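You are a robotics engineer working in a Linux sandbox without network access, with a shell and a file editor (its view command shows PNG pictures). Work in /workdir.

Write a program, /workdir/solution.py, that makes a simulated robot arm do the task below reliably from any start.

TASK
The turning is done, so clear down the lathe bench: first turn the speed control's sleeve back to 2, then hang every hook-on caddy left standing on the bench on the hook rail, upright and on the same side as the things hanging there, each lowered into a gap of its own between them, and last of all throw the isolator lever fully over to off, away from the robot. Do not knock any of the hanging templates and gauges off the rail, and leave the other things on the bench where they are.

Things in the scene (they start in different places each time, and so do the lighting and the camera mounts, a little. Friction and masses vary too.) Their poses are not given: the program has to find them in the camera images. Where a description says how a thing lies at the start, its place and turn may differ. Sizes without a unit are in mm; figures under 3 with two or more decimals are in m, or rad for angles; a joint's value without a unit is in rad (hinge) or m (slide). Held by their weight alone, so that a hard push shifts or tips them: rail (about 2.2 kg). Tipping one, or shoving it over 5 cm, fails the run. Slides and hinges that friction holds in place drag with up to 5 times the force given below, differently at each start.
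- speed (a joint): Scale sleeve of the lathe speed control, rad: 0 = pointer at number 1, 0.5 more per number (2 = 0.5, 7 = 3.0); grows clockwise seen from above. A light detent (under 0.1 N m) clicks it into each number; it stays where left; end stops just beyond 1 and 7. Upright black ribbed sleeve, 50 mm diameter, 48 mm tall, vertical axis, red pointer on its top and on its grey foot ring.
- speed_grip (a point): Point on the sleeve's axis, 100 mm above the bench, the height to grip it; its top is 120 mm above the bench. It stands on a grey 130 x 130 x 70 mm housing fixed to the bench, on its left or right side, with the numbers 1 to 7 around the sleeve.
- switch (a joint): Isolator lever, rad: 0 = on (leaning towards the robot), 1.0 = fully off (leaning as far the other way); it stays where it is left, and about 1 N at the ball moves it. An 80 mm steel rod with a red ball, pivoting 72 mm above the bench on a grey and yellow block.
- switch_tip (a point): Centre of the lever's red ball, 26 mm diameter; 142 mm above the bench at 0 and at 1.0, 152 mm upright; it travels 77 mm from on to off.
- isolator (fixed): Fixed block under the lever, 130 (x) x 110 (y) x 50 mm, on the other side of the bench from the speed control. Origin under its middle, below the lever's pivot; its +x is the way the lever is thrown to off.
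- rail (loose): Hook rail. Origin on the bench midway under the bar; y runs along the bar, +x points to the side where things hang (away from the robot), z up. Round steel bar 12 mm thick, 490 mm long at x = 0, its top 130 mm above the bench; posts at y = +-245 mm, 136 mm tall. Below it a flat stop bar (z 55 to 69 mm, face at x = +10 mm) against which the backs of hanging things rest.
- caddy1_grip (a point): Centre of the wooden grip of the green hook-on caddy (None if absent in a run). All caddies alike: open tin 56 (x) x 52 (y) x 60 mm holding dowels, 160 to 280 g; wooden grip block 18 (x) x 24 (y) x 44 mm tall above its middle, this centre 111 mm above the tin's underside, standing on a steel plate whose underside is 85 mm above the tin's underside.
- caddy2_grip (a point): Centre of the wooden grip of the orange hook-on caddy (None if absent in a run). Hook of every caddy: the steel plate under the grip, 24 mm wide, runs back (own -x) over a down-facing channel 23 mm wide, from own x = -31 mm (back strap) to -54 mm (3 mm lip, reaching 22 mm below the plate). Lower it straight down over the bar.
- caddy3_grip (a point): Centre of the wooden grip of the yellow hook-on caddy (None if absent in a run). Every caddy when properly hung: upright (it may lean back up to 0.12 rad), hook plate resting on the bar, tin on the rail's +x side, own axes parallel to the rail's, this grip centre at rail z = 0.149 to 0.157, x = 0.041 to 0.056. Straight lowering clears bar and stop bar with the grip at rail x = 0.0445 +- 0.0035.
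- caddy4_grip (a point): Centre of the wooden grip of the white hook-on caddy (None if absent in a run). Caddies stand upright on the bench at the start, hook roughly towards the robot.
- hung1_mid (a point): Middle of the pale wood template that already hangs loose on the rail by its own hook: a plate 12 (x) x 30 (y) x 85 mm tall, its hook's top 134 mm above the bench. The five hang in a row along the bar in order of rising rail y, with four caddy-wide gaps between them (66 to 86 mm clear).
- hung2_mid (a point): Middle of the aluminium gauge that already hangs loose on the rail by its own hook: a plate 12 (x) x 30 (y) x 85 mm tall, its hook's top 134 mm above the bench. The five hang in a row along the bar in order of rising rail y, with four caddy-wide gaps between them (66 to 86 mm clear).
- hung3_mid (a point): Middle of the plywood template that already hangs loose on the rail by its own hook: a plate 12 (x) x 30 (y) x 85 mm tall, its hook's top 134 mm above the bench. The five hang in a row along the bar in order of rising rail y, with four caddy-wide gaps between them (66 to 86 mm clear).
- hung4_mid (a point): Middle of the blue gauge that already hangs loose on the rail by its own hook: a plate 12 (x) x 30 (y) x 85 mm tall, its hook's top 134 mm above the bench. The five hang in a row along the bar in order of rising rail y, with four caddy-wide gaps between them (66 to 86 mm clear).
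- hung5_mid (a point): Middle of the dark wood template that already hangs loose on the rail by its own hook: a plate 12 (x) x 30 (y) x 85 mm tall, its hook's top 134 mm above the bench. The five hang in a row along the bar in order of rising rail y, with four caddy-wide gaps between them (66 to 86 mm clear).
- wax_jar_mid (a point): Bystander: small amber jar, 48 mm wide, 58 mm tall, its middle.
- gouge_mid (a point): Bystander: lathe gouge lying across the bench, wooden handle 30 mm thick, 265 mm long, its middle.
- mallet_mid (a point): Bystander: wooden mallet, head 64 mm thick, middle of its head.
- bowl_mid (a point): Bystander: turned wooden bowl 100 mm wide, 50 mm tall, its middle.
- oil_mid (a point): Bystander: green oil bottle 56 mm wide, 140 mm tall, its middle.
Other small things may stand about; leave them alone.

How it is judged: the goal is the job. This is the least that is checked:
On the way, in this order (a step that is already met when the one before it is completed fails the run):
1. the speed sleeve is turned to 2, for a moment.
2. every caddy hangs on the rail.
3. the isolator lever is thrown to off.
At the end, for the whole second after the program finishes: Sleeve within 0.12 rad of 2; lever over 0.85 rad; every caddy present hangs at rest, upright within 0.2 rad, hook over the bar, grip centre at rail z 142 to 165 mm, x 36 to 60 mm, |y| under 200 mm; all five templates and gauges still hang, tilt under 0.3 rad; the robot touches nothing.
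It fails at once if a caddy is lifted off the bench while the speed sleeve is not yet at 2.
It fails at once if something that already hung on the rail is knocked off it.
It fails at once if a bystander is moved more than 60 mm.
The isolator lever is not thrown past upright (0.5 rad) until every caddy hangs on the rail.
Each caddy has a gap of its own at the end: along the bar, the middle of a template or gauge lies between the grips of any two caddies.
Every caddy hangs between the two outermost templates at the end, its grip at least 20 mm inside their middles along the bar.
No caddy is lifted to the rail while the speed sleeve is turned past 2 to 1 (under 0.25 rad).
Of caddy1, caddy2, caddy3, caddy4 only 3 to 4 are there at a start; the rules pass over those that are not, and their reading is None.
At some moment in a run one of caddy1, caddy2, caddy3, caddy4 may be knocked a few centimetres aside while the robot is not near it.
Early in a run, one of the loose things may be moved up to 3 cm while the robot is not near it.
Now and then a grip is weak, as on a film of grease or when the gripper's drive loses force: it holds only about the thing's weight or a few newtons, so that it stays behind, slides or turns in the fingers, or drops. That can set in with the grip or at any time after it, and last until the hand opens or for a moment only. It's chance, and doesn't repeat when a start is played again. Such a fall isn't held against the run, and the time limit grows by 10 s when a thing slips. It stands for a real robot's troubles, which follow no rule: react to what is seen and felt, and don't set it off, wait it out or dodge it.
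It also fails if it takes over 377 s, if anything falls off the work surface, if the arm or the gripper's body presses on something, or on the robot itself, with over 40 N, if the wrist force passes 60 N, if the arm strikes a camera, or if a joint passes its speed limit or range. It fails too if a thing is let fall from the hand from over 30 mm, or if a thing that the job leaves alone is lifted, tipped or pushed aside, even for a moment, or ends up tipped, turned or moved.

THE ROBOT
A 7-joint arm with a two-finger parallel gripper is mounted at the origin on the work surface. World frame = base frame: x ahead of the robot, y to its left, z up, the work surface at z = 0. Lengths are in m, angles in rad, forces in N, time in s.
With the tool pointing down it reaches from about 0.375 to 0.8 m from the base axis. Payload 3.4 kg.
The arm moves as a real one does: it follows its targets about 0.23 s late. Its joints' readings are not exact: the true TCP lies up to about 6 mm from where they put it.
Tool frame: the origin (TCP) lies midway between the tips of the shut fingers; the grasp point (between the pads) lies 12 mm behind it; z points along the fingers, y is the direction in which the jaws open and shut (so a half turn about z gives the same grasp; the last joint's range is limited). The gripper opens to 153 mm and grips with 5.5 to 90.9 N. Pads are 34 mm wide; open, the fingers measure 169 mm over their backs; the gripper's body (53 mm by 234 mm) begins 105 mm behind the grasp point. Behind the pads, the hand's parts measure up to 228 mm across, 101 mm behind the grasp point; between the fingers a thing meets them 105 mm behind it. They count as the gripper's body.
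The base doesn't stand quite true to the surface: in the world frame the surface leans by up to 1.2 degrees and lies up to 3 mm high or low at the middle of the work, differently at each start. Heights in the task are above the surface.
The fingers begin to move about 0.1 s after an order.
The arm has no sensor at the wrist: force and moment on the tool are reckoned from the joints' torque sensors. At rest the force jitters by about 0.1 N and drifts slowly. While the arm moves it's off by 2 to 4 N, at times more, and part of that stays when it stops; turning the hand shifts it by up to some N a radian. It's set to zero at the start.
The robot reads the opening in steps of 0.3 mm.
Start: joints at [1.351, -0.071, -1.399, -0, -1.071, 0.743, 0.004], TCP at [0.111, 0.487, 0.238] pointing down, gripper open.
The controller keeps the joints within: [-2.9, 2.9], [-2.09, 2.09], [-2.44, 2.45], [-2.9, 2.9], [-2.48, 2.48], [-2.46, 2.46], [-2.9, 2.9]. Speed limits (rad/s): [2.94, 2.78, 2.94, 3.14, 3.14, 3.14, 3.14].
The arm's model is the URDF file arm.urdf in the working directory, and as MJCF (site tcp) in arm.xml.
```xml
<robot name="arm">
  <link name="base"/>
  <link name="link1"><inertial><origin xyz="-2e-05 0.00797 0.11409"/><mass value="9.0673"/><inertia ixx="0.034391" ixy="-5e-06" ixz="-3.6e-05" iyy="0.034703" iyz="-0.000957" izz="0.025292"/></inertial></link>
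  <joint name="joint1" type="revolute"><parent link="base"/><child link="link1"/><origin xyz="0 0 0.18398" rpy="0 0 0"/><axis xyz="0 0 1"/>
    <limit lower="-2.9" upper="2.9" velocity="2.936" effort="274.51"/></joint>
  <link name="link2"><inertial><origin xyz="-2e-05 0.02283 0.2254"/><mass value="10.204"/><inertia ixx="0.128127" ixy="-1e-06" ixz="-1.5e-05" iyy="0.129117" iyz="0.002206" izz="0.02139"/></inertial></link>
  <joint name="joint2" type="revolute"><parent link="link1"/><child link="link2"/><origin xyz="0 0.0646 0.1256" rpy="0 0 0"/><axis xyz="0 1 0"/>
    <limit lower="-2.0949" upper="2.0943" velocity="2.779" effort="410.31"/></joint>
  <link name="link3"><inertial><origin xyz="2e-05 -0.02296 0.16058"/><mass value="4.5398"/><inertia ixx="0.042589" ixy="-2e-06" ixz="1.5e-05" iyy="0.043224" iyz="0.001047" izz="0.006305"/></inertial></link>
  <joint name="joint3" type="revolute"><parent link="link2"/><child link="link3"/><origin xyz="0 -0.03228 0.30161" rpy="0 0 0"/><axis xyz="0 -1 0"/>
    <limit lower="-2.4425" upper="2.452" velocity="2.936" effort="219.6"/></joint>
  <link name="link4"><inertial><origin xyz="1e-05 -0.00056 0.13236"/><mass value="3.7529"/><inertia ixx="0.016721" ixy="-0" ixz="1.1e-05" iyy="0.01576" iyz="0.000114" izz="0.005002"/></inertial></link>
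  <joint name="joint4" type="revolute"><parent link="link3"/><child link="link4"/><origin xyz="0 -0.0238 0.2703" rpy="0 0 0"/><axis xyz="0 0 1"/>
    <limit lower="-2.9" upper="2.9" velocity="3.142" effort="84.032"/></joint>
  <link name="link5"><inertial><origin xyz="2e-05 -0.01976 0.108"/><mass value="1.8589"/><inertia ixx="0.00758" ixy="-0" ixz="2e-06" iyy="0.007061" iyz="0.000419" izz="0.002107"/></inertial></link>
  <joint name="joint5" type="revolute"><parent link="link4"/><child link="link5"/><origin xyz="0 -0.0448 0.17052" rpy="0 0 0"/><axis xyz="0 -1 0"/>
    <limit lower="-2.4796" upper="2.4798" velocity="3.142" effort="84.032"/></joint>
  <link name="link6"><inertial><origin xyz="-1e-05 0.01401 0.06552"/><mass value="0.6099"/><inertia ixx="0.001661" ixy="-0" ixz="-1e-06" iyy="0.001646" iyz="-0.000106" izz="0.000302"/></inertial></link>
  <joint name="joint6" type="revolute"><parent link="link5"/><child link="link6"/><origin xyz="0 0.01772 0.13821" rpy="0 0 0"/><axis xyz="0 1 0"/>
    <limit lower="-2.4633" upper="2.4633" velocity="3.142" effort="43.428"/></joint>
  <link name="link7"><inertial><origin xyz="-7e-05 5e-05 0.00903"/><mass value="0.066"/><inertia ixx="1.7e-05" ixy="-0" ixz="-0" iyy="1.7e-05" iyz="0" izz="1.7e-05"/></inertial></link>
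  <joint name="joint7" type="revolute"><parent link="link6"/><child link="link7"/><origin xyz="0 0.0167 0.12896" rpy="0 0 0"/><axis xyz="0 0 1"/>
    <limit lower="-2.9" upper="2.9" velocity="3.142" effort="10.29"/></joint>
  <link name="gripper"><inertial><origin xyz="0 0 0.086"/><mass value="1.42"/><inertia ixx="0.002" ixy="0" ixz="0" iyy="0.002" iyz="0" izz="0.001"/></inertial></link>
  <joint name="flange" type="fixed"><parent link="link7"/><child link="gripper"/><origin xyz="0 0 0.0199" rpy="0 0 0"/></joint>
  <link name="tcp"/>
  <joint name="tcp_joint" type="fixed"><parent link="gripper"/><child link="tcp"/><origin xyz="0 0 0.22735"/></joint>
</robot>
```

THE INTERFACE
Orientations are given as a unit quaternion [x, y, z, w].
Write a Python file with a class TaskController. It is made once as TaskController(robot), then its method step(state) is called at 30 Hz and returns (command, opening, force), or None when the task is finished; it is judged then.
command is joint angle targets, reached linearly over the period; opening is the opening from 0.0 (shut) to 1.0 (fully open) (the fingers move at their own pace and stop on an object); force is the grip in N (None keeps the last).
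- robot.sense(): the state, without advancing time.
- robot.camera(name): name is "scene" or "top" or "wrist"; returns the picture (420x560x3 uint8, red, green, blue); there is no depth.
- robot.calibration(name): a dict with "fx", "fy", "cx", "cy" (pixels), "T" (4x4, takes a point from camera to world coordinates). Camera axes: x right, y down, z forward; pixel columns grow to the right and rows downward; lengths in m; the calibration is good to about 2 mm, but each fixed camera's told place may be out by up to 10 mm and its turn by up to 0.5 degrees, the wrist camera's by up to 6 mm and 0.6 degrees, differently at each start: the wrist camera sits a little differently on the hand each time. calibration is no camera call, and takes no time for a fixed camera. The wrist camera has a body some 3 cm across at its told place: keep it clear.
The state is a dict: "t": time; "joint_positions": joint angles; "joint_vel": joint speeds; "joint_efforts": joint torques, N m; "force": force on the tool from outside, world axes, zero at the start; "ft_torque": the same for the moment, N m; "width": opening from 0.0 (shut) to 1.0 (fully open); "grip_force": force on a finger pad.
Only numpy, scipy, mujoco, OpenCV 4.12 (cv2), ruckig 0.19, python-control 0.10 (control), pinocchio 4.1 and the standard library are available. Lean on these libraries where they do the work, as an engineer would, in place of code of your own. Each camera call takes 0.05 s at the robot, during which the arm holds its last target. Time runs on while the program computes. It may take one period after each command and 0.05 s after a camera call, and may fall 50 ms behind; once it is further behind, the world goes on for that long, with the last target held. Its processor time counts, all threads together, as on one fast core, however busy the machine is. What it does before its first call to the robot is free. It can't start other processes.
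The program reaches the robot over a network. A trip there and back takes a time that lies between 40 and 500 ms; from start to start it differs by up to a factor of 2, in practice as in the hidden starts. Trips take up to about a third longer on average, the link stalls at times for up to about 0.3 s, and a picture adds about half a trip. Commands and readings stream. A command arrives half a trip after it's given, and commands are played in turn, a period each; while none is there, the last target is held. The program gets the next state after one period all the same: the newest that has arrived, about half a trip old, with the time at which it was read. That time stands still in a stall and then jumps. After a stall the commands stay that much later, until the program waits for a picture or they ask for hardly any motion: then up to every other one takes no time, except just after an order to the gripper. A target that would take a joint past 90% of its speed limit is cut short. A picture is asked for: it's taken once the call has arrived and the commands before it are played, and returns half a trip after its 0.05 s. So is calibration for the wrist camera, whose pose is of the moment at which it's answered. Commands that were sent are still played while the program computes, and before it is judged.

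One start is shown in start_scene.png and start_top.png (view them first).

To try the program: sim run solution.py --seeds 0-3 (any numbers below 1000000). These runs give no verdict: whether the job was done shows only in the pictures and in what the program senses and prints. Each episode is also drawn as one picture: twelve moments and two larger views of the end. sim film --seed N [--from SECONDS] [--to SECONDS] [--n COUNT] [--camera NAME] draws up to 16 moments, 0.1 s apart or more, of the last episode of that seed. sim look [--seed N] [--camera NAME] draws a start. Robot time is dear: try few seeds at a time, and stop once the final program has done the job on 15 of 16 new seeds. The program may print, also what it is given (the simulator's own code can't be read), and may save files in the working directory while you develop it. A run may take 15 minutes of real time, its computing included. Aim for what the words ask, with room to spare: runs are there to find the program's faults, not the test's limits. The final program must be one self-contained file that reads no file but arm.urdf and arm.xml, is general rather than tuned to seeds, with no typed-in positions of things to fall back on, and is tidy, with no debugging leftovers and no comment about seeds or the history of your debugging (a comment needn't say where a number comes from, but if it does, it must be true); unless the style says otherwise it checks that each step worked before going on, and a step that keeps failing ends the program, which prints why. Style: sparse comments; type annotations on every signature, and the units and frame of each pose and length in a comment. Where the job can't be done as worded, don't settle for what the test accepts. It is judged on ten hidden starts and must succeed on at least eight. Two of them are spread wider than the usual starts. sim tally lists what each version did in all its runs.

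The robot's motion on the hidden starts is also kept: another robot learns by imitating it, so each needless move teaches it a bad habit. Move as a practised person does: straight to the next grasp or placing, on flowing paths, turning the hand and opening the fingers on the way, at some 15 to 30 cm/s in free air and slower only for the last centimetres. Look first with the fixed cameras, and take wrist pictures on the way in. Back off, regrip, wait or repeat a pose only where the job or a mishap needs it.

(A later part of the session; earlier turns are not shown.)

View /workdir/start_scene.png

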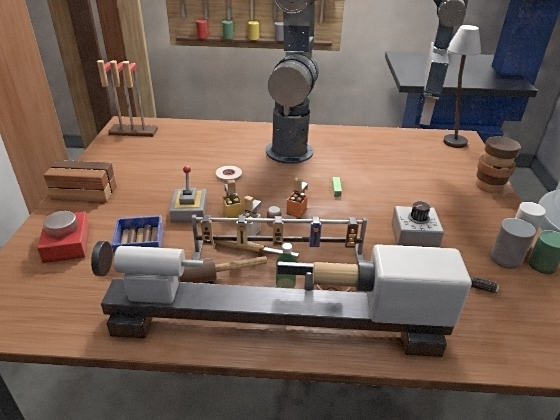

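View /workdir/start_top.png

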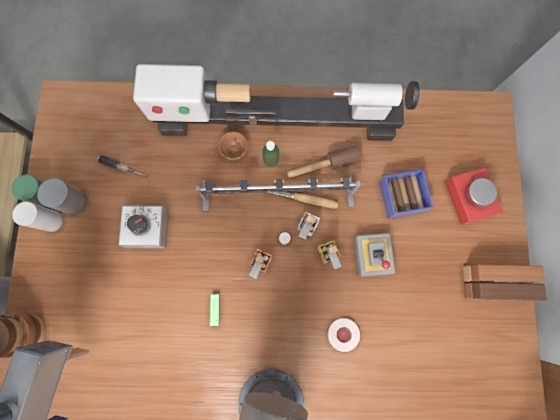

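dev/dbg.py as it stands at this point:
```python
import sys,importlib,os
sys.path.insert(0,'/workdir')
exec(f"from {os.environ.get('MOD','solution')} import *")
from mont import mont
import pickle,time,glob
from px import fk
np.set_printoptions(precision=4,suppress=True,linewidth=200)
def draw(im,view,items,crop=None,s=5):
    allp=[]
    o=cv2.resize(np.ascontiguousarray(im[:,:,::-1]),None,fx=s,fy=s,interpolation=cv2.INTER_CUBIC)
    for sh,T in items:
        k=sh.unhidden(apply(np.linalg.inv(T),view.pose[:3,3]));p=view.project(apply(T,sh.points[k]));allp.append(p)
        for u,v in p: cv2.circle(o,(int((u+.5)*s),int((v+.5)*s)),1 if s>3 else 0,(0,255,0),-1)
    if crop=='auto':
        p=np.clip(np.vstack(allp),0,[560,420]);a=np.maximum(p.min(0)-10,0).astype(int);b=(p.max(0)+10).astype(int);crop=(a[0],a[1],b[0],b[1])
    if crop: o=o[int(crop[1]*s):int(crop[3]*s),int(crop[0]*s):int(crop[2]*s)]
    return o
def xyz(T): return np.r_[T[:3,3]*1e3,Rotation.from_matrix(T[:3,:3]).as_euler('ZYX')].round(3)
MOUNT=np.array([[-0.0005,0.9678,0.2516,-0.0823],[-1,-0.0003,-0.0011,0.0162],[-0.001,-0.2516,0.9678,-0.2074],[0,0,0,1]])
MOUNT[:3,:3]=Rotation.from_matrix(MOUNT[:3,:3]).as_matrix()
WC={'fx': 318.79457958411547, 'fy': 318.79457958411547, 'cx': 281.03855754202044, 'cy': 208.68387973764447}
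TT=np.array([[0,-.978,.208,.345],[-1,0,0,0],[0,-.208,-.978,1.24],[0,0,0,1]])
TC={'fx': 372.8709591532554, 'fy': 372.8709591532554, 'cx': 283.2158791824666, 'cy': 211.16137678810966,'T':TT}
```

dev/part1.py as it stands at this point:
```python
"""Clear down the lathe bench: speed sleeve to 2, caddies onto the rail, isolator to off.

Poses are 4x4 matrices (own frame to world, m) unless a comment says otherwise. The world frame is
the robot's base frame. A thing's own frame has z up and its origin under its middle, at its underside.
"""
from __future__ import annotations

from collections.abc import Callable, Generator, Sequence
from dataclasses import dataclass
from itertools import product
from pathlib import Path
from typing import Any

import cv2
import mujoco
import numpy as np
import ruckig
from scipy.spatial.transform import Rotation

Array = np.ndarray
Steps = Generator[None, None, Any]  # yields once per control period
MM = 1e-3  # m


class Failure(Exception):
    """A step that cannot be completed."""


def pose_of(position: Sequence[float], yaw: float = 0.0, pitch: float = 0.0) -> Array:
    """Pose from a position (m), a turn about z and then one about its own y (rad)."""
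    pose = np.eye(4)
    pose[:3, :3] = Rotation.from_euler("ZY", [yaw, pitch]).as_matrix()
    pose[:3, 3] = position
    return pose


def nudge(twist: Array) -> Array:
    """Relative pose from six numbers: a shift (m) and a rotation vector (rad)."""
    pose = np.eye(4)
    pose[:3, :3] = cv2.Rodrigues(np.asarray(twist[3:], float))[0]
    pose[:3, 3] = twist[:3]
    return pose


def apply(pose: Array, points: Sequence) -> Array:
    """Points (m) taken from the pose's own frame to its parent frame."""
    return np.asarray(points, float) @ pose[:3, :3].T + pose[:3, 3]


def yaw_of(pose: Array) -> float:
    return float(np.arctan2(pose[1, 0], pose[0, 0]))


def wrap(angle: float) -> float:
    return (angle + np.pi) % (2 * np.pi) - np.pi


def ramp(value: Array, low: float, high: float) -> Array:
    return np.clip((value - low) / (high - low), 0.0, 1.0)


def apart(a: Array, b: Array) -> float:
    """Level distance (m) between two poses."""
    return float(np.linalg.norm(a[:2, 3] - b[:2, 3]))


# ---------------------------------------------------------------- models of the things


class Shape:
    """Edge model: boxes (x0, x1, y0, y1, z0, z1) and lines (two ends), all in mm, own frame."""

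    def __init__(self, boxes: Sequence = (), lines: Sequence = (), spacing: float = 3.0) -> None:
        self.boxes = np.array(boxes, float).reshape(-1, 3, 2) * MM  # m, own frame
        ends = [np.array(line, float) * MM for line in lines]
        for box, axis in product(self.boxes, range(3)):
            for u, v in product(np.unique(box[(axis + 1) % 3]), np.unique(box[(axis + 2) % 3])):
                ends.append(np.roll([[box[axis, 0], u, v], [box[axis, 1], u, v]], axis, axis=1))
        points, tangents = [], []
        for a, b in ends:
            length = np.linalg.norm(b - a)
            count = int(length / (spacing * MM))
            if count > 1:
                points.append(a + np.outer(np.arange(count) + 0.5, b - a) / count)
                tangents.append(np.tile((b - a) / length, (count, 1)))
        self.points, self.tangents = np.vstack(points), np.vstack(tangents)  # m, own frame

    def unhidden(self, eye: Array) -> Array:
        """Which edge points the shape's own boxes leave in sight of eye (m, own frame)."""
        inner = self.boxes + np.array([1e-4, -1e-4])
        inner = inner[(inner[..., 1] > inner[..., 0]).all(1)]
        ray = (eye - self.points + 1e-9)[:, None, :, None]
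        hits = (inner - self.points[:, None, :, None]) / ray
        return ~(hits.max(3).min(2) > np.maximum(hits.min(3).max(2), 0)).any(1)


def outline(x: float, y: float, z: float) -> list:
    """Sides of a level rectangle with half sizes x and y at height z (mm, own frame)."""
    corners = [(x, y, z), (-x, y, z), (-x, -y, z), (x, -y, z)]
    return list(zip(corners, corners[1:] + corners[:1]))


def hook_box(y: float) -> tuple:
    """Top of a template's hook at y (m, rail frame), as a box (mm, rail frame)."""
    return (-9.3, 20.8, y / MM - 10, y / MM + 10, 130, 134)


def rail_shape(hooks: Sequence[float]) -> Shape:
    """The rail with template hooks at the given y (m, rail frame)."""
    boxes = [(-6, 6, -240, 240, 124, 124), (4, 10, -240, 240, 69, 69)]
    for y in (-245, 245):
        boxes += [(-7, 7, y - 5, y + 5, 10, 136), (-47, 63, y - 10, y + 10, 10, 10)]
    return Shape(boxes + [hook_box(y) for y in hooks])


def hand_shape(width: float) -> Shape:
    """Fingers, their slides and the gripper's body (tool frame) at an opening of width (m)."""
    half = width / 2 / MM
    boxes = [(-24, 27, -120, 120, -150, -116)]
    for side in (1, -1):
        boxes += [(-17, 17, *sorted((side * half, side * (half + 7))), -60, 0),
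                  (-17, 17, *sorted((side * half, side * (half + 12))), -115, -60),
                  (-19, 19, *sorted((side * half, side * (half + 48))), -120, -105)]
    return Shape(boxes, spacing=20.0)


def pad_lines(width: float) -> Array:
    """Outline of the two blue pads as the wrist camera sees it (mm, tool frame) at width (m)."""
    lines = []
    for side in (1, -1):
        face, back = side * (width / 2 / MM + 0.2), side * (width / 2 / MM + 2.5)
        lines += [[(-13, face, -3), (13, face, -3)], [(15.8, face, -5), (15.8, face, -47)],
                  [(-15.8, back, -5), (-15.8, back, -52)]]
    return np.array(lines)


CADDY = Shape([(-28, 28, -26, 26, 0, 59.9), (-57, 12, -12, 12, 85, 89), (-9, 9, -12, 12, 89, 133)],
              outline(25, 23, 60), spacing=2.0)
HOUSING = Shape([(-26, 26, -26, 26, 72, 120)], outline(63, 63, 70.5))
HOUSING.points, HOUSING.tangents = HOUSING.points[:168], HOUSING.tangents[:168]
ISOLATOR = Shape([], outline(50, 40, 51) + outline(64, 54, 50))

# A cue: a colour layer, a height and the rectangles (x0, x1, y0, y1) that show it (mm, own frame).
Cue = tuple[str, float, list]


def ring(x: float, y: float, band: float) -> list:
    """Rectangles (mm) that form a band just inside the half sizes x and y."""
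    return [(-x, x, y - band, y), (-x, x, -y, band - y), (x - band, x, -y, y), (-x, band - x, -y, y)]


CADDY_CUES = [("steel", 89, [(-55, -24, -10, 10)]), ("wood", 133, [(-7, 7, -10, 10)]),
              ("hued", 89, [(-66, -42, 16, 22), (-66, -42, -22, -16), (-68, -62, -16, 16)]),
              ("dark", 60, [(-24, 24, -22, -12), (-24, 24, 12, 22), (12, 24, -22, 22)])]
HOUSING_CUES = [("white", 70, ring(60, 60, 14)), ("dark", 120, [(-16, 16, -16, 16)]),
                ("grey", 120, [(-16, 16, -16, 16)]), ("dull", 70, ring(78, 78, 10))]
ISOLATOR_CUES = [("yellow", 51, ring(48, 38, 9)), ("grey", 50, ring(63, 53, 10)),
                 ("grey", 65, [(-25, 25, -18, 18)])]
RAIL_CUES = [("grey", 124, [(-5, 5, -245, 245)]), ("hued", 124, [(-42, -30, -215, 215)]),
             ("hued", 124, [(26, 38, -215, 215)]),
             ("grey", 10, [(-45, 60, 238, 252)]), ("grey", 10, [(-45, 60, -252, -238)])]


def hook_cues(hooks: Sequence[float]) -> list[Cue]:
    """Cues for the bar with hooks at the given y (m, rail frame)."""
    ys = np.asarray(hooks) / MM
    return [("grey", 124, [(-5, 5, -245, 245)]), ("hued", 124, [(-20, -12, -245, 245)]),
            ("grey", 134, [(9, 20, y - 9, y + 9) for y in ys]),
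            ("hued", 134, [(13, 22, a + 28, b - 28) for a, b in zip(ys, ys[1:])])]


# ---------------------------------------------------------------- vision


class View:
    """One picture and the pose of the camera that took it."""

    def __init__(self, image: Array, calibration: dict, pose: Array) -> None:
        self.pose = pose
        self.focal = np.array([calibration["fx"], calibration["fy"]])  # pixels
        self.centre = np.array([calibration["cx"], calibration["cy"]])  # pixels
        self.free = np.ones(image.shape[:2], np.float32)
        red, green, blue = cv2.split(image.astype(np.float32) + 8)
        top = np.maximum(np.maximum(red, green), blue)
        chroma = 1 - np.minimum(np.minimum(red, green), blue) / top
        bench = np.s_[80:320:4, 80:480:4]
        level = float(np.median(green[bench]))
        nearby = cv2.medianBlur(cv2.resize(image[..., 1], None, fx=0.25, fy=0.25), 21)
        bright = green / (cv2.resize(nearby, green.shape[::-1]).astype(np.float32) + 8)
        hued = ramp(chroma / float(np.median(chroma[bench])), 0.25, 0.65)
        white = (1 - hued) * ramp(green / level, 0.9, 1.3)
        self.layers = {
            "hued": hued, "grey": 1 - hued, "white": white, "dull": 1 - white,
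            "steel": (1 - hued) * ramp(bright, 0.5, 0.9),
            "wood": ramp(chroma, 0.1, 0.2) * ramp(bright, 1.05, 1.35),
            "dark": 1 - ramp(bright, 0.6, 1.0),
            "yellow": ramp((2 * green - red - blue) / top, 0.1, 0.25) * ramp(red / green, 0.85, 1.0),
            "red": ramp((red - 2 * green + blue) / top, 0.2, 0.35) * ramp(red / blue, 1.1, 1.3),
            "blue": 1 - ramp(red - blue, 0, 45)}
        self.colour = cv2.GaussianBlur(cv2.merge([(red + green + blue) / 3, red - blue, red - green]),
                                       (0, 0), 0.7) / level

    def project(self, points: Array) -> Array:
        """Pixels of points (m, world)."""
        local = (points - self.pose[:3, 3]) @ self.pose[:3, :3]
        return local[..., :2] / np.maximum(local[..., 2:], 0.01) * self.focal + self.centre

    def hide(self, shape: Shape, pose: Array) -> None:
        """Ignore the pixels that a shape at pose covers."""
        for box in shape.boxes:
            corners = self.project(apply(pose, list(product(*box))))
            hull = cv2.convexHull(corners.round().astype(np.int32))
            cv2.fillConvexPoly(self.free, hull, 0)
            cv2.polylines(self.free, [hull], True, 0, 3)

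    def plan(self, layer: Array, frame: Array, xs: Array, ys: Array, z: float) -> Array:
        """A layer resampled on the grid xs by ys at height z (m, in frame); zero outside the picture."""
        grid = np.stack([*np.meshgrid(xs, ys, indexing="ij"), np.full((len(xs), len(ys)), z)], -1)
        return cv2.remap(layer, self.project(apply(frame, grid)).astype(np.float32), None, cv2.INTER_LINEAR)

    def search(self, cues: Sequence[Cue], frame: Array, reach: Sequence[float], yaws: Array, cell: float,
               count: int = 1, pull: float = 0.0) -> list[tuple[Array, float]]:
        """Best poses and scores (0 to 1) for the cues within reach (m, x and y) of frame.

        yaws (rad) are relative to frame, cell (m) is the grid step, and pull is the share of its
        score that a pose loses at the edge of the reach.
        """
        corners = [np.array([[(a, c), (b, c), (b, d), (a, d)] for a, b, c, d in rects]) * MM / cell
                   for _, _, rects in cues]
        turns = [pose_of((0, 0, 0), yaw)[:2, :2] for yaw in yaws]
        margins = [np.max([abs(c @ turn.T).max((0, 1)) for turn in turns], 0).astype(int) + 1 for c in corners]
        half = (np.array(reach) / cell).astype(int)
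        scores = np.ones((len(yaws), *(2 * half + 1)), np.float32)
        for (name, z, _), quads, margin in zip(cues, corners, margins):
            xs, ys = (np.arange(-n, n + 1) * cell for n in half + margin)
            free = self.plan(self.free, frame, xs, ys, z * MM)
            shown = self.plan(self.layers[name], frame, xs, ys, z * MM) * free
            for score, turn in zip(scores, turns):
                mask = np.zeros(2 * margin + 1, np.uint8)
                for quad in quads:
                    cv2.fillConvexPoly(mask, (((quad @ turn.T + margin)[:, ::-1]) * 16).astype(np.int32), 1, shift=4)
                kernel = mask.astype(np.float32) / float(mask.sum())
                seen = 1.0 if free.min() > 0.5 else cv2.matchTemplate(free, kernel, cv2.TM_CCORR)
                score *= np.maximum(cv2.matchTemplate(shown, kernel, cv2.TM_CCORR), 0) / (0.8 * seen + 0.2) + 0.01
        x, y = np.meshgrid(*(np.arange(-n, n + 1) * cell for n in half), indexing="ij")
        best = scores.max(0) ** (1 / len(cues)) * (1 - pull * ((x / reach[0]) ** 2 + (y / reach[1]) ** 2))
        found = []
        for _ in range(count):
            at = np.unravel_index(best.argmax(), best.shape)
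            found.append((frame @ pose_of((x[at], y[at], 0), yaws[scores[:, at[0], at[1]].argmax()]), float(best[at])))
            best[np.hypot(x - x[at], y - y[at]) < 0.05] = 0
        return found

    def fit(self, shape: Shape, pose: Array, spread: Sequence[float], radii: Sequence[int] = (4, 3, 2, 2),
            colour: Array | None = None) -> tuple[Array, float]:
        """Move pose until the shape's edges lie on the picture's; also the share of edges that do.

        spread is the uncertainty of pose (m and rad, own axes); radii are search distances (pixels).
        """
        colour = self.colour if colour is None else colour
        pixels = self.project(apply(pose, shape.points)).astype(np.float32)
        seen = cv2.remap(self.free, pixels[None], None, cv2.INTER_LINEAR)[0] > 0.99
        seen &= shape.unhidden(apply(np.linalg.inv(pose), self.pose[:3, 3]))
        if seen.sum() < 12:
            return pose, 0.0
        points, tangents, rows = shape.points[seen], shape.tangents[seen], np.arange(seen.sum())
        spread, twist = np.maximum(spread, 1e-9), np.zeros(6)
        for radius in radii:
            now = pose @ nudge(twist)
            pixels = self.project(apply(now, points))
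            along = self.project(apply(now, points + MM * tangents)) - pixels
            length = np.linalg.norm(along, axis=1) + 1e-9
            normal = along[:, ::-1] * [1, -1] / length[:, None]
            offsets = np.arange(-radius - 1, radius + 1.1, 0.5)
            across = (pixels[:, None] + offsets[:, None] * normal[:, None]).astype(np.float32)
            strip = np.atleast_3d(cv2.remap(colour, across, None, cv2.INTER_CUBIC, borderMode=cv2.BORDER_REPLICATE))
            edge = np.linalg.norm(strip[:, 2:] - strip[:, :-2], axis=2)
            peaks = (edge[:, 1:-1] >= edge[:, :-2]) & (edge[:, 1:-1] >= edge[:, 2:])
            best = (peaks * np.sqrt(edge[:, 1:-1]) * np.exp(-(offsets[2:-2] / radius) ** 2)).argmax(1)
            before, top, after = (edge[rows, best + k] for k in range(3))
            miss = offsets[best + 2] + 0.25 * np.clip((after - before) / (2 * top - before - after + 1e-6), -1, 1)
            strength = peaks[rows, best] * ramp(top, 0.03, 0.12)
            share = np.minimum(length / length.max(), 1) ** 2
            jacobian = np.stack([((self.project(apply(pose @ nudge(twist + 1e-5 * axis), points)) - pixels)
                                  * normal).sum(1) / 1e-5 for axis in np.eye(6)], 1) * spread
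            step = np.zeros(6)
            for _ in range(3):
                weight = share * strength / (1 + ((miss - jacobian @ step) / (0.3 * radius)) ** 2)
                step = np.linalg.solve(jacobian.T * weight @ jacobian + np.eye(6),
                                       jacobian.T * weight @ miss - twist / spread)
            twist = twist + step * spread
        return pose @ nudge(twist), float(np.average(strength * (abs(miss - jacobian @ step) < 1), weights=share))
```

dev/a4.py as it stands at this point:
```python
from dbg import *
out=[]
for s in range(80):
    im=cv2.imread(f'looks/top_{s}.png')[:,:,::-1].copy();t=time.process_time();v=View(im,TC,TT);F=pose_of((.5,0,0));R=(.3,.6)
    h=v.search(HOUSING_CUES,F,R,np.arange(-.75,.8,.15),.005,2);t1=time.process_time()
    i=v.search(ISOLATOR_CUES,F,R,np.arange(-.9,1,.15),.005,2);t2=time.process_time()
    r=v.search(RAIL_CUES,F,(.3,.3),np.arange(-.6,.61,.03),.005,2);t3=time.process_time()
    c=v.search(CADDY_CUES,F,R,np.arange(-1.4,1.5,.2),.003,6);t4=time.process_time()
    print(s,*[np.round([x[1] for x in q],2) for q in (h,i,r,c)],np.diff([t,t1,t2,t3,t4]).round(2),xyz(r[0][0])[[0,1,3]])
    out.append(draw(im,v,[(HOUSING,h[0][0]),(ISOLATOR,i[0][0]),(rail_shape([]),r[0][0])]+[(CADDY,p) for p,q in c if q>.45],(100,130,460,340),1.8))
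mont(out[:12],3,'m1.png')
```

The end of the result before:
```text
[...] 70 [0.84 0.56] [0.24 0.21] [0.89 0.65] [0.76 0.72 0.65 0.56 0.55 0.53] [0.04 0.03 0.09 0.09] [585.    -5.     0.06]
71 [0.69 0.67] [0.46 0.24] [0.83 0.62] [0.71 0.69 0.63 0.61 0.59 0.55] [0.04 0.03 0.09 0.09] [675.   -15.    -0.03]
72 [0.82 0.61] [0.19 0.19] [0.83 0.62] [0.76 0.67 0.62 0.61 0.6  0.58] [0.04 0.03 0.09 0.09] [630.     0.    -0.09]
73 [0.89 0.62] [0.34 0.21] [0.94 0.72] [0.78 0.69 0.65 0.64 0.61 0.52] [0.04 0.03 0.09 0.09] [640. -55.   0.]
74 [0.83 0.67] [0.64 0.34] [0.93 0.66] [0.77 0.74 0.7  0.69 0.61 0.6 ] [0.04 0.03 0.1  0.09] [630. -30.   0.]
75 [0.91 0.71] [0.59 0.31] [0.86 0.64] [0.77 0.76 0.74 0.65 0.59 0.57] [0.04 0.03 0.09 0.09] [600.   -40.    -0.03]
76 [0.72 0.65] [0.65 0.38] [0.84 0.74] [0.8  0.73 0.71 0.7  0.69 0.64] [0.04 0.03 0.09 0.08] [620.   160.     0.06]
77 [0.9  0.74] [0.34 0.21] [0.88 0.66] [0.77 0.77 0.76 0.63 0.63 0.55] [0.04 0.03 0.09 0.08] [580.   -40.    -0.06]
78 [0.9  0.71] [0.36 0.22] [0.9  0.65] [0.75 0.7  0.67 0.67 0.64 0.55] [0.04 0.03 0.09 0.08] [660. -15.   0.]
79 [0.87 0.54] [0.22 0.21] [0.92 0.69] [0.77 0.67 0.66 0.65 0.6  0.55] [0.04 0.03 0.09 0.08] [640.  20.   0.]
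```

```bash
cd /workdir/dev; cat > a5.py <<'E'
from dbg import *
out=[]
for s in map(int,sys.argv[2:]):
    im=cv2.imread(f'looks/top_{s}.png')[:,:,::-1].copy();v=View(im,TC,TT)
    z=lambda a:cv2.resize(a[160:320,120:440],None,fx=2,fy=2,interpolation=cv2.INTER_CUBIC)
    out+=[z(im[:,:,::-1])]+[z(cv2.cvtColor((v.layers[n]*255).astype(np.uint8),cv2.COLOR_GRAY2BGR)) for n in sys.argv[1].split(',')]
m=len(sys.argv[1].split(','))+1;n=len(sys.argv)-2
mont([out[j*m+i] for i in range(m) for j in range(n)],n,'m1.png')
E
MOD=part1 python a5.py steel,wood,dark,white 42 72 15; python -c "
import cv2,numpy as np
for s,p in [(0,(170,200)),(1,(170,245)),(3,(356,215))]:
    im=cv2.imread(f'looks/top_{s}.png')[:,:,::-1].astype(int);k=im[p[1]-25:p[1]+25,p[0]-25:p[0]+25].reshape(-1,3);print(k[np.argsort(k[:,1]-k[:,2])[-100::25]].tolist())"
```

View /workdir/dev/m1.png

```text
[[156, 139, 86], [164, 147, 92], [179, 157, 100], [176, 158, 98]]
[[163, 149, 96], [224, 210, 155], [221, 206, 146], [183, 167, 103]]
[[224, 198, 151], [212, 184, 134], [221, 191, 140], [224, 194, 141]]
```

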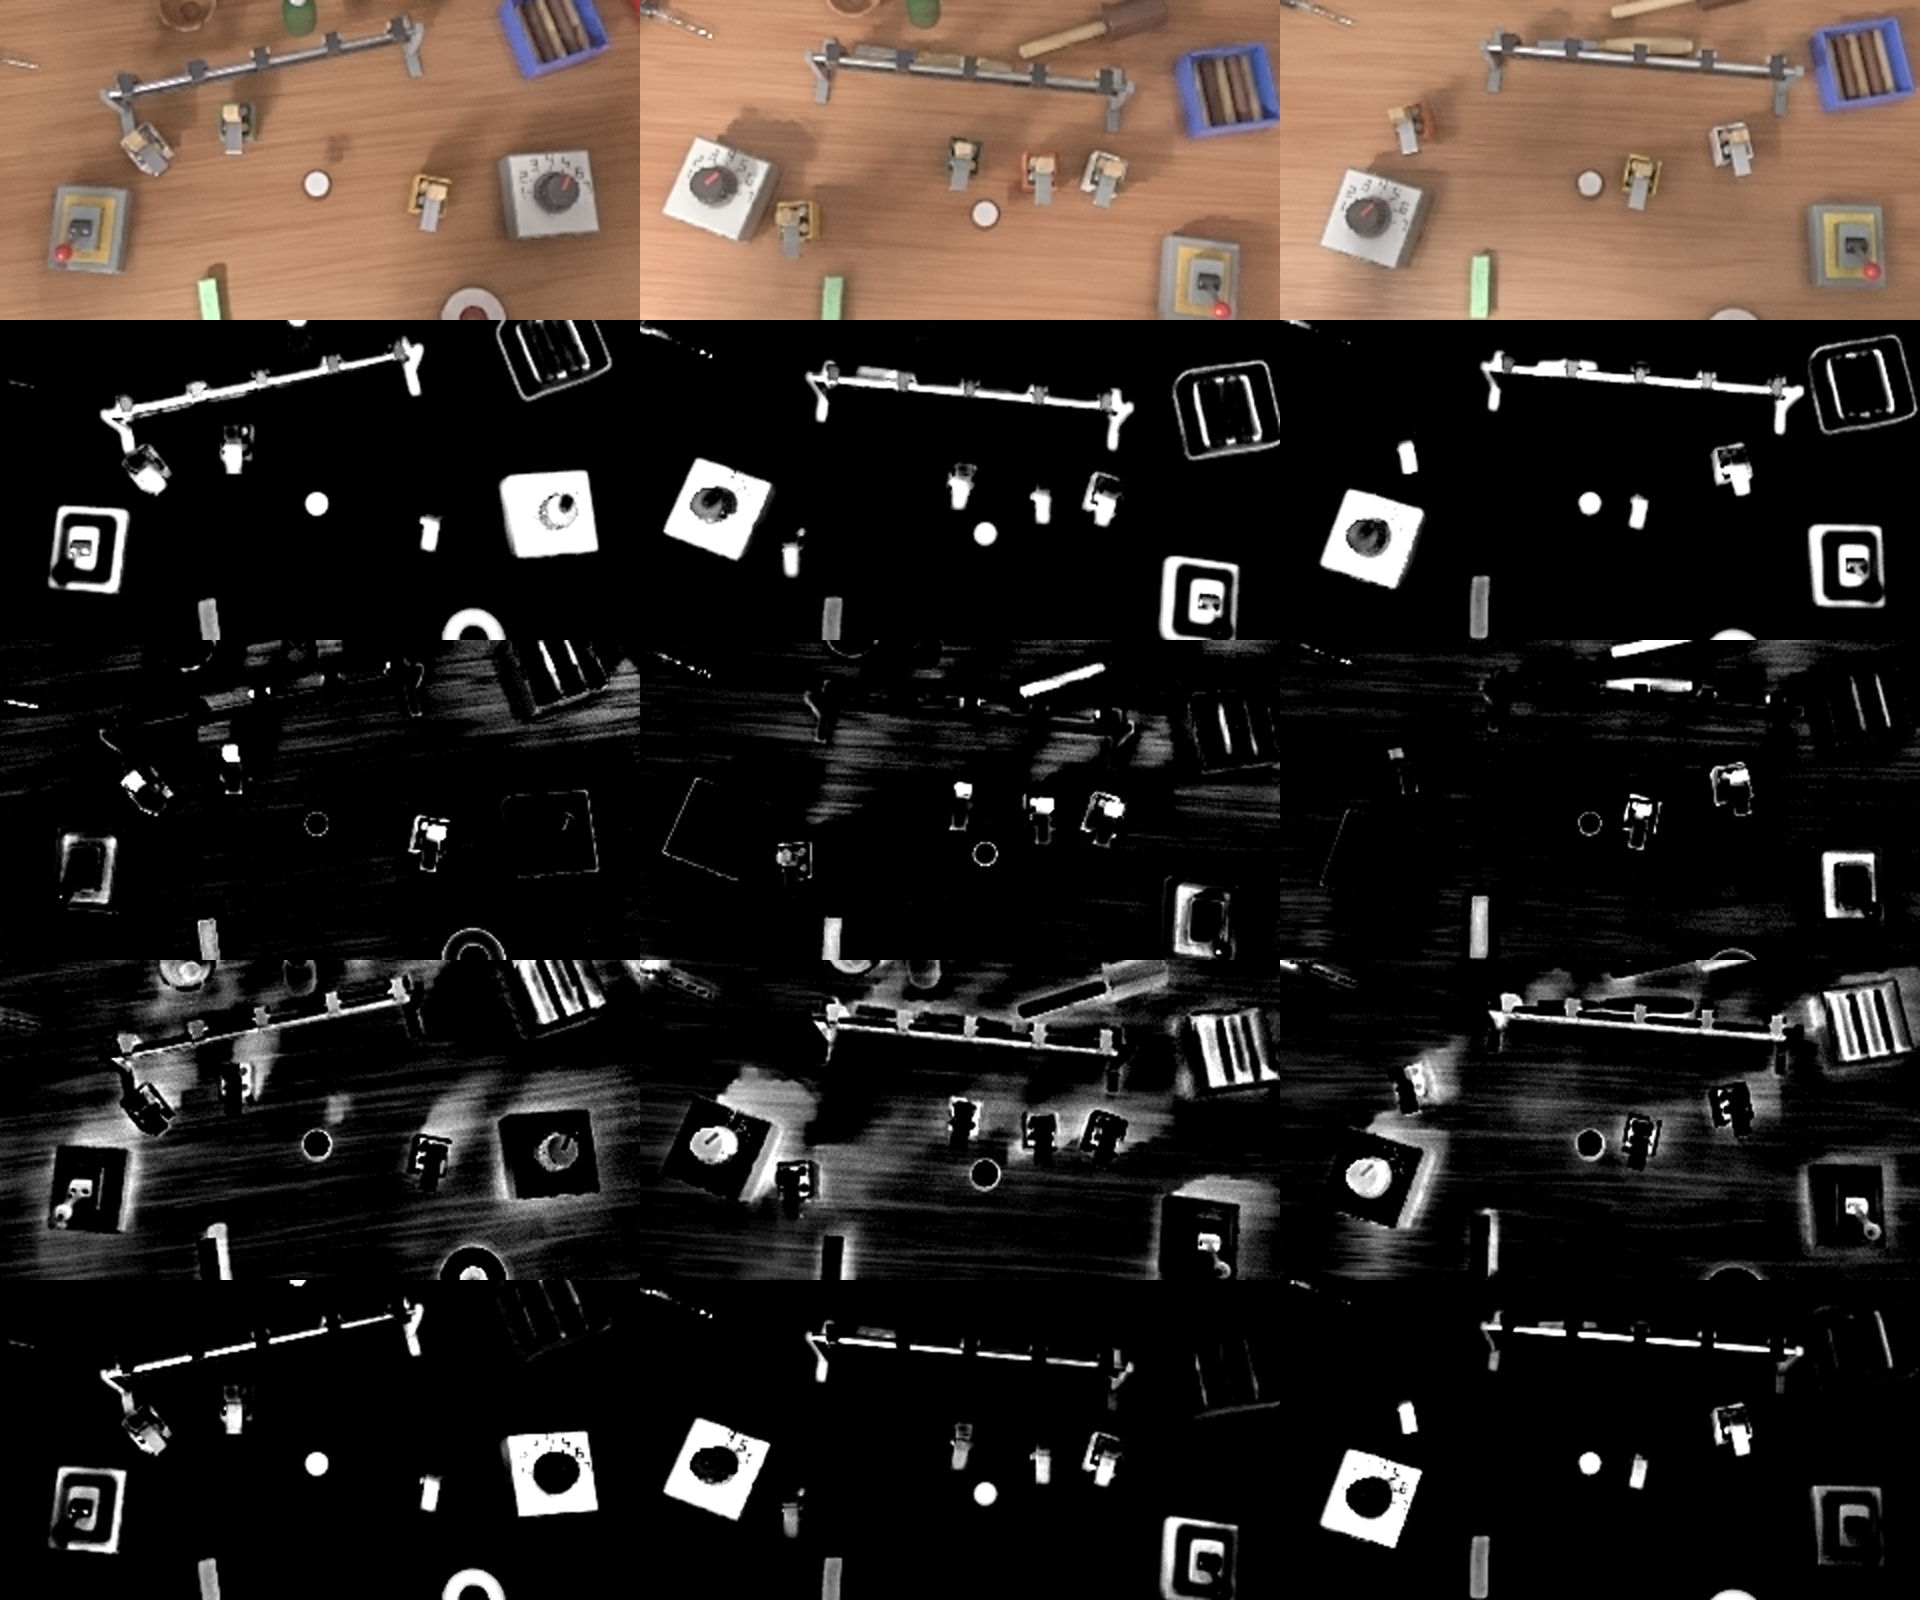

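```bash
cd /workdir/dev; python - <<'E'
s=open('part1.py').read()
a=s.index("        self.layers = {");b=s.index("    def project")
s=s[:a]+'''        hue = (green - blue) / np.maximum(red - blue, 10)
        hue -= np.median(hue[bench])
        warm = ramp((red - blue) / top, 0.12, 0.22)
        shade = np.log(green)
        busy = cv2.morphologyEx(shade, cv2.MORPH_GRADIENT, np.ones((3, 3), np.uint8))
        self.layers = {
            "hued": hued, "grey": 1 - hued, "white": white, "dull": 1 - white,
            "steel": (1 - hued) * ramp(bright, 0.5, 0.85),
            "wood": warm * ramp(hue, 0.02, 0.12) * ramp(bright, 0.8, 1.1),
            "yellow": warm * ramp(hue, 0.12, 0.25),
            "busy": ramp(busy, 0.15, 0.4),
            "red": ramp((red - 2 * green + blue) / top, 0.15, 0.3) * ramp(red / blue, 1.1, 1.3),
            "blue": 1 - ramp(red - blue, 0, 45), "shade": shade}
        self.colour = cv2.GaussianBlur(cv2.merge([(red + green + blue) / 3, red - blue, red - green]),
                                       (0, 0), 0.7) / level

'''+s[b:]
s=s.replace('''("dark", 60, [(-24, 24, -22, -12), (-24, 24, 12, 22), (12, 24, -22, 22)])]''','''("busy", 60, [(-26, 26, -25, -14)]), ("busy", 60, [(-26, 26, 14, 25)])]''')
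a=s.index("HOUSING_CUES");b=s.index("ISOLATOR_CUES")
s=s[:a]+'''HOUSING_CUES = [("steel", 70, ring(62, 62, 14)), ("dull", 120, [(-16, 16, -16, 16)]),
                ("grey", 120, [(-16, 16, -16, 16)]), ("red", 120, [(-22, 22, -22, 22)]),
                ("hued", 70, ring(76, 76, 8))]
'''+s[b:]
s=s.replace('''HOUSING = Shape([(-26, 26, -26, 26, 72, 120)], outline(63, 63, 70.5))
HOUSING.points, HOUSING.tangents = HOUSING.points[:168], HOUSING.tangents[:168]
''','''HOUSING = Shape([], outline(63, 63, 70.5))
BLOCK = Shape([(-65, 65, -65, 65, 0, 70)], spacing=30.0)
''')
open('part1.py','w').write(s)
E
cat > a4.py <<'E'
from dbg import *
out=[]
for s in range(80):
    im=cv2.imread(f'looks/top_{s}.png')[:,:,::-1].copy();t=time.process_time();v=View(im,TC,TT);F=pose_of((.5,0,0));R=(.3,.6)
    h=v.search(HOUSING_CUES,F,R,np.arange(-.75,.8,.15),.005,2);t1=time.process_time()
    i=v.search(ISOLATOR_CUES,F,R,np.arange(-.9,1,.15),.005,2);t2=time.process_time()
    r=v.search(RAIL_CUES,F,(.3,.3),np.arange(-.6,.61,.03),.005,2);t3=time.process_time()
    v.hide(HOUSING if 0 else Shape([(-63,63,-63,63,70,70)]),h[0][0]);v.hide(Shape([(-63,63,-53,53,50,50)]),i[0][0]);v.hide(rail_shape([]),r[0][0])
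    c=v.search(CADDY_CUES,F,R,np.arange(-1.4,1.5,.2),.003,6);t4=time.process_time()
    print(s,*[np.round([x[1] for x in q],2) for q in (h,i,r,c)],[xyz(p)[:2].round().tolist() for p,q in c[3:] if .45<q<.75])
    out.append(draw(im,v,[(HOUSING,h[0][0]),(ISOLATOR,i[0][0]),(rail_shape([]),r[0][0])]+[(CADDY,p) for p,q in c if q>.45],(100,130,460,340),1.8))
mont(out[:12],3,'m1.png')
E
MOD=part1 python a4.py
```

```text
0 [0.64 0.59] [0.8  0.46] [0.92 0.7 ] [0.9  0.79 0.77 0.64 0.51 0.51] [[497.0, 141.0], [521.0, 36.0], [293.0, 207.0]]
1 [0.58 0.54] [0.81 0.41] [0.87 0.65] [0.91 0.9  0.9  0.6  0.58 0.55] [[638.0, -372.0], [680.0, -27.0], [686.0, -357.0]]
2 [0.61 0.54] [0.77 0.38] [0.9  0.59] [0.86 0.84 0.74 0.6  0.46 0.43] [[710.0, -6.0], [686.0, -354.0]]
3 [0.62 0.51] [0.73 0.35] [0.91 0.6 ] [0.94 0.87 0.82 0.57 0.4  0.4 ] [[662.0, -396.0]]
4 [0.63 0.53] [0.81 0.38] [0.92 0.69] [0.92 0.88 0.78 0.74 0.5  0.5 ] [[563.0, 348.0], [791.0, -12.0], [602.0, -381.0]]
5 [0.57 0.53] [0.84 0.42] [0.91 0.64] [0.94 0.91 0.9  0.87 0.64 0.47] [[698.0, -357.0], [281.0, 174.0]]
6 [0.57 0.52] [0.77 0.43] [0.85 0.6 ] [0.8  0.8  0.68 0.65 0.49 0.35] [[512.0, 36.0], [638.0, -369.0]]
7 [0.6  0.53] [0.82 0.39] [0.93 0.62] [0.97 0.95 0.9  0.57 0.49 0.44] [[608.0, -396.0], [665.0, -87.0]]
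8 [0.6  0.52] [0.79 0.37] [0.94 0.65] [0.93 0.91 0.86 0.78 0.56 0.52] [[641.0, -360.0], [638.0, -27.0]]
9 [0.57 0.54] [0.77 0.38] [0.87 0.67] [0.9  0.78 0.68 0.53 0.52 0.42] [[293.0, 186.0], [674.0, 3.0]]
10 [0.55 0.55] [0.8 0.4] [0.87 0.63] [0.95 0.88 0.86 0.77 0.62 0.57] [[665.0, -360.0], [536.0, 213.0]]
11 [0.62 0.51] [0.84 0.4 ] [0.87 0.63] [0.89 0.82 0.8  0.49 0.48 0.47] [[317.0, 201.0], [677.0, 66.0], [620.0, -384.0]]
12 [0.53 0.52] [0.83 0.43] [0.92 0.59] [0.87 0.84 0.8  0.52 0.5  0.47] [[662.0, -369.0], [677.0, -72.0], [740.0, 63.0]]
13 [0.59 0.51] [0.79 0.4 ] [0.91 0.71] [0.94 0.92 0.88 0.8  0.55 0.51] [[665.0, -372.0], [668.0, -12.0]]
14 [0.57 0.52] [0.82 0.39] [0.91 0.7 ] [0.95 0.92 0.89 0.84 0.59 0.52] [[641.0, -375.0], [317.0, 213.0]]
15 [0.51 0.49] [0.76 0.4 ] [0.84 0.62] [0.96 0.87 0.72 0.48 0.46 0.45] [[662.0, -384.0], [680.0, -126.0], [317.0, 192.0]]
16 [0.61 0.57] [0.82 0.41] [0.86 0.63] [0.92 0.9  0.87 0.59 0.53 0.46] [[578.0, -390.0], [629.0, -384.0], [314.0, 213.0]]
17 [0.56 0.51] [0.84 0.39] [0.91 0.72] [0.93 0.84 0.8  0.57 0.35 0.35] [[647.0, -393.0]]
18 [0.6  0.53] [0.81 0.4 ] [0.92 0.63] [0.96 0.89 0.87 0.66 0.57 0.48] [[671.0, -384.0], [713.0, -27.0], [326.0, 189.0]]
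19 [0.54 0.53] [0.81 0.36] [0.78 0.61] [0.92 0.76 0.64 0.54 0.54 0.52] [[680.0, -36.0], [674.0, -132.0], [641.0, -360.0]]
20 [0.53 0.53] [0.83 0.42] [0.96 0.69] [0.95 0.95 0.89 0.81 0.48 0.44] [[644.0, -360.0]]
21 [0.62 0.54] [0.74 0.38] [0.89 0.66] [0.85 0.85 0.8  0.79 0.53 0.44] [[686.0, -348.0]]
22 [0.57 0.5 ] [0.83 0.43] [0.94 0.66] [0.95 0.92 0.92 0.82 0.69 0.56] [[623.0, -396.0], [698.0, -12.0]]
23 [0.55 0.52] [0.82 0.39] [0.91 0.74] [0.94 0.91 0.9  0.58 0.49 0.47] [[653.0, -372.0], [689.0, -27.0], [692.0, -405.0]]
24 [0.56 0.55] [0.75 0.36] [0.83 0.63] [0.95 0.85 0.85 0.6  0.53 0.48] [[632.0, -393.0], [644.0, -48.0], [704.0, -30.0]]
25 [0.54 0.54] [0.75 0.37] [0.87 0.64] [0.78 0.74 0.63 0.45 0.38 0.32] []
26 [0.62 0.51] [0.62 0.33] [0.86 0.69] [0.81 0.8  0.74 0.45 0.43 0.41] []
27 [0.64 0.51] [0.76 0.38] [0.92 0.65] [0.95 0.93 0.91 0.62 0.4  0.39] [[668.0, -384.0]]
28 [0.6  0.54] [0.8  0.42] [0.93 0.66] [0.95 0.95 0.92 0.61 0.45 0.44] [[605.0, -387.0]]
29 [0.67 0.51] [0.73 0.37] [0.89 0.66] [0.87 0.83 0.73 0.52 0.51 0.49] [[656.0, -399.0], [740.0, -24.0], [722.0, 90.0]]
30 [0.6  0.52] [0.81 0.43] [0.87 0.68] [0.97 0.91 0.89 0.78 0.61 0.57] [[620.0, -381.0], [668.0, -366.0]]
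31 [0.62 0.52] [0.83 0.39] [0.89 0.71] [0.99 0.97 0.9  0.82 0.58 0.48] [[677.0, -345.0], [695.0, 24.0]]
32 [0.61 0.51] [0.83 0.41] [0.88 0.67] [0.94 0.93 0.87 0.86 0.64 0.57] [[662.0, -375.0], [734.0, -18.0]]
33 [0.59 0.53] [0.84 0.43] [0.89 0.65] [0.95 0.85 0.82 0.66 0.65 0.55] [[659.0, -396.0], [701.0, -54.0], [701.0, -156.0]]
34 [0.58 0.56] [0.81 0.38] [0.81 0.68] [0.94 0.92 0.88 0.61 0.4  0.38] [[668.0, -366.0]]
35 [0.55 0.5 ] [0.79 0.39] [0.83 0.7 ] [0.93 0.91 0.89 0.86 0.55 0.55] [[620.0, -393.0], [785.0, -9.0]]
36 [0.6  0.53] [0.82 0.49] [0.89 0.64] [0.92 0.84 0.83 0.48 0.42 0.4 ] [[656.0, -351.0]]
37 [0.62 0.6 ] [0.77 0.48] [0.86 0.68] [0.92 0.91 0.87 0.62 0.49 0.42] [[653.0, -393.0], [380.0, 270.0]]
38 [0.55 0.53] [0.84 0.47] [0.89 0.69] [0.96 0.94 0.88 0.52 0.5  0.47] [[647.0, -399.0], [707.0, 3.0], [353.0, 183.0]]
39 [0.61 0.53] [0.78 0.37] [0.9  0.66] [0.9  0.89 0.84 0.79 0.57 0.51] [[659.0, -360.0], [713.0, 51.0]]
40 [0.62 0.52] [0.8  0.37] [0.87 0.7 ] [0.94 0.93 0.91 0.87 0.67 0.6 ] [[635.0, -387.0], [737.0, 6.0]]
41 [0.6  0.51] [0.76 0.4 ] [0.9  0.68] [0.94 0.94 0.92 0.9  0.53 0.46] [[641.0, -378.0], [311.0, 207.0]]
42 [0.61 0.56] [0.72 0.37] [0.9  0.63] [0.95 0.92 0.87 0.66 0.53 0.51] [[800.0, 48.0], [716.0, -345.0], [284.0, 177.0]]
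43 [0.59 0.53] [0.83 0.4 ] [0.89 0.67] [0.95 0.91 0.86 0.57 0.49 0.44] [[656.0, -378.0], [641.0, -426.0]]
44 [0.59 0.52] [0.85 0.41] [0.92 0.61] [0.93 0.91 0.78 0.56 0.42 0.42] [[665.0, -369.0]]
45 [0.59 0.51] [0.83 0.41] [0.87 0.65] [0.96 0.94 0.91 0.64 0.5  0.48] [[641.0, -393.0], [674.0, -432.0], [680.0, -30.0]]
46 [0.54 0.51] [0.76 0.39] [0.92 0.6 ] [0.97 0.91 0.9  0.8  0.69 0.6 ] [[689.0, -369.0], [773.0, 90.0]]
47 [0.61 0.5 ] [0.83 0.4 ] [0.91 0.65] [0.96 0.95 0.92 0.66 0.59 0.56] [[671.0, -384.0], [701.0, -99.0], [695.0, -48.0]]
48 [0.64 0.54] [0.84 0.4 ] [0.9  0.71] [0.99 0.92 0.92 0.85 0.66 0.59] [[662.0, -390.0], [527.0, 0.0]]
49 [0.59 0.5 ] [0.73 0.36] [0.85 0.67] [0.93 0.85 0.84 0.66 0.51 0.46] [[797.0, 33.0], [602.0, -393.0], [317.0, 210.0]]
50 [0.61 0.55] [0.82 0.4 ] [0.91 0.6 ] [0.98 0.98 0.9  0.89 0.62 0.54] [[662.0, -372.0], [728.0, -138.0]]
51 [0.61 0.54] [0.8  0.39] [0.91 0.67] [0.98 0.95 0.94 0.93 0.66 0.66] [[725.0, 0.0], [656.0, -366.0]]
52 [0.61 0.52] [0.74 0.36] [0.93 0.7 ] [0.93 0.89 0.82 0.51 0.43 0.4 ] [[644.0, -360.0]]
53 [0.63 0.53] [0.81 0.41] [0.86 0.7 ] [0.89 0.89 0.89 0.59 0.49 0.49] [[659.0, -360.0], [701.0, 9.0], [422.0, -153.0]]
54 [0.57 0.52] [0.79 0.41] [0.88 0.73] [0.94 0.85 0.83 0.55 0.5  0.44] [[668.0, -369.0], [749.0, 93.0]]
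55 [0.56 0.54] [0.81 0.38] [0.88 0.62] [0.97 0.89 0.86 0.6  0.57 0.56] [[656.0, -372.0], [530.0, -216.0], [320.0, 198.0]]
56 [0.58 0.52] [0.81 0.38] [0.85 0.7 ] [0.82 0.82 0.69 0.56 0.45 0.42] [[545.0, 183.0]]
57 [0.6 0.5] [0.83 0.42] [0.92 0.66] [0.91 0.83 0.74 0.52 0.47 0.46] [[683.0, -129.0], [647.0, -393.0], [701.0, -180.0]]
58 [0.54 0.49] [0.71 0.34] [0.83 0.62] [0.95 0.91 0.91 0.86 0.62 0.57] [[659.0, -42.0], [575.0, -396.0]]
59 [0.56 0.55] [0.79 0.39] [0.89 0.61] [0.94 0.88 0.87 0.58 0.52 0.48] [[695.0, -351.0], [707.0, -57.0], [758.0, 69.0]]
60 [0.57 0.54] [0.82 0.43] [0.87 0.64] [0.95 0.88 0.86 0.83 0.61 0.47] [[656.0, -369.0], [695.0, -402.0]]
61 [0.63 0.52] [0.78 0.37] [0.88 0.62] [0.96 0.95 0.95 0.93 0.68 0.56] [[638.0, -369.0], [443.0, 57.0]]
62 [0.65 0.52] [0.82 0.41] [0.89 0.68] [0.89 0.81 0.8  0.65 0.47 0.4 ] [[674.0, -30.0], [662.0, -360.0]]
63 [0.56 0.54] [0.84 0.4 ] [0.87 0.66] [0.93 0.89 0.86 0.6  0.38 0.37] [[671.0, -360.0]]
64 [0.62 0.55] [0.82 0.43] [0.83 0.65] [0.95 0.94 0.94 0.85 0.55 0.47] [[644.0, -387.0], [293.0, 198.0]]
65 [0.58 0.52] [0.81 0.45] [0.91 0.73] [0.89 0.83 0.79 0.45 0.44 0.38] [[653.0, -384.0]]
66 [0.55 0.46] [0.85 0.41] [0.9  0.68] [0.92 0.91 0.9  0.89 0.59 0.48] [[662.0, -399.0], [638.0, -444.0]]
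67 [0.64 0.53] [0.82 0.43] [0.92 0.66] [0.95 0.92 0.89 0.87 0.66 0.5 ] [[638.0, -363.0], [686.0, -348.0]]
68 [0.6  0.49] [0.7  0.34] [0.85 0.66] [0.89 0.7  0.65 0.4  0.4  0.33] []
69 [0.56 0.54] [0.71 0.34] [0.88 0.7 ] [0.85 0.74 0.61 0.44 0.43 0.39] []
70 [0.56 0.51] [0.67 0.35] [0.89 0.65] [0.93 0.87 0.85 0.62 0.52 0.52] [[644.0, -375.0], [737.0, 42.0], [692.0, -360.0]]
71 [0.49 0.48] [0.8  0.36] [0.83 0.62] [0.79 0.77 0.76 0.56 0.53 0.5 ] [[719.0, -87.0], [728.0, -30.0], [641.0, -399.0]]
72 [0.56 0.5 ] [0.68 0.37] [0.83 0.62] [0.91 0.88 0.88 0.83 0.54 0.54] [[614.0, -393.0], [671.0, -108.0]]
73 [0.6  0.49] [0.79 0.37] [0.94 0.72] [0.95 0.91 0.83 0.8  0.6  0.51] [[635.0, -396.0], [755.0, 60.0]]
74 [0.58 0.51] [0.82 0.4 ] [0.93 0.66] [0.95 0.94 0.91 0.83 0.63 0.49] [[638.0, -372.0], [614.0, -417.0]]
75 [0.62 0.52] [0.84 0.4 ] [0.86 0.64] [0.95 0.88 0.88 0.79 0.55 0.48] [[641.0, -378.0], [488.0, 96.0]]
76 [0.56 0.51] [0.84 0.45] [0.84 0.74] [0.95 0.95 0.82 0.8  0.58 0.51] [[644.0, -375.0], [308.0, 213.0]]
77 [0.56 0.51] [0.83 0.4 ] [0.88 0.66] [0.94 0.92 0.92 0.91 0.66 0.63] [[617.0, -387.0], [623.0, -159.0]]
78 [0.62 0.49] [0.82 0.42] [0.9  0.65] [0.92 0.91 0.9  0.67 0.61 0.5 ] [[713.0, -126.0], [674.0, -399.0], [704.0, -75.0]]
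79 [0.55 0.52] [0.66 0.37] [0.92 0.69] [0.93 0.91 0.9  0.84 0.62 0.55] [[638.0, -384.0], [692.0, -81.0]]
```

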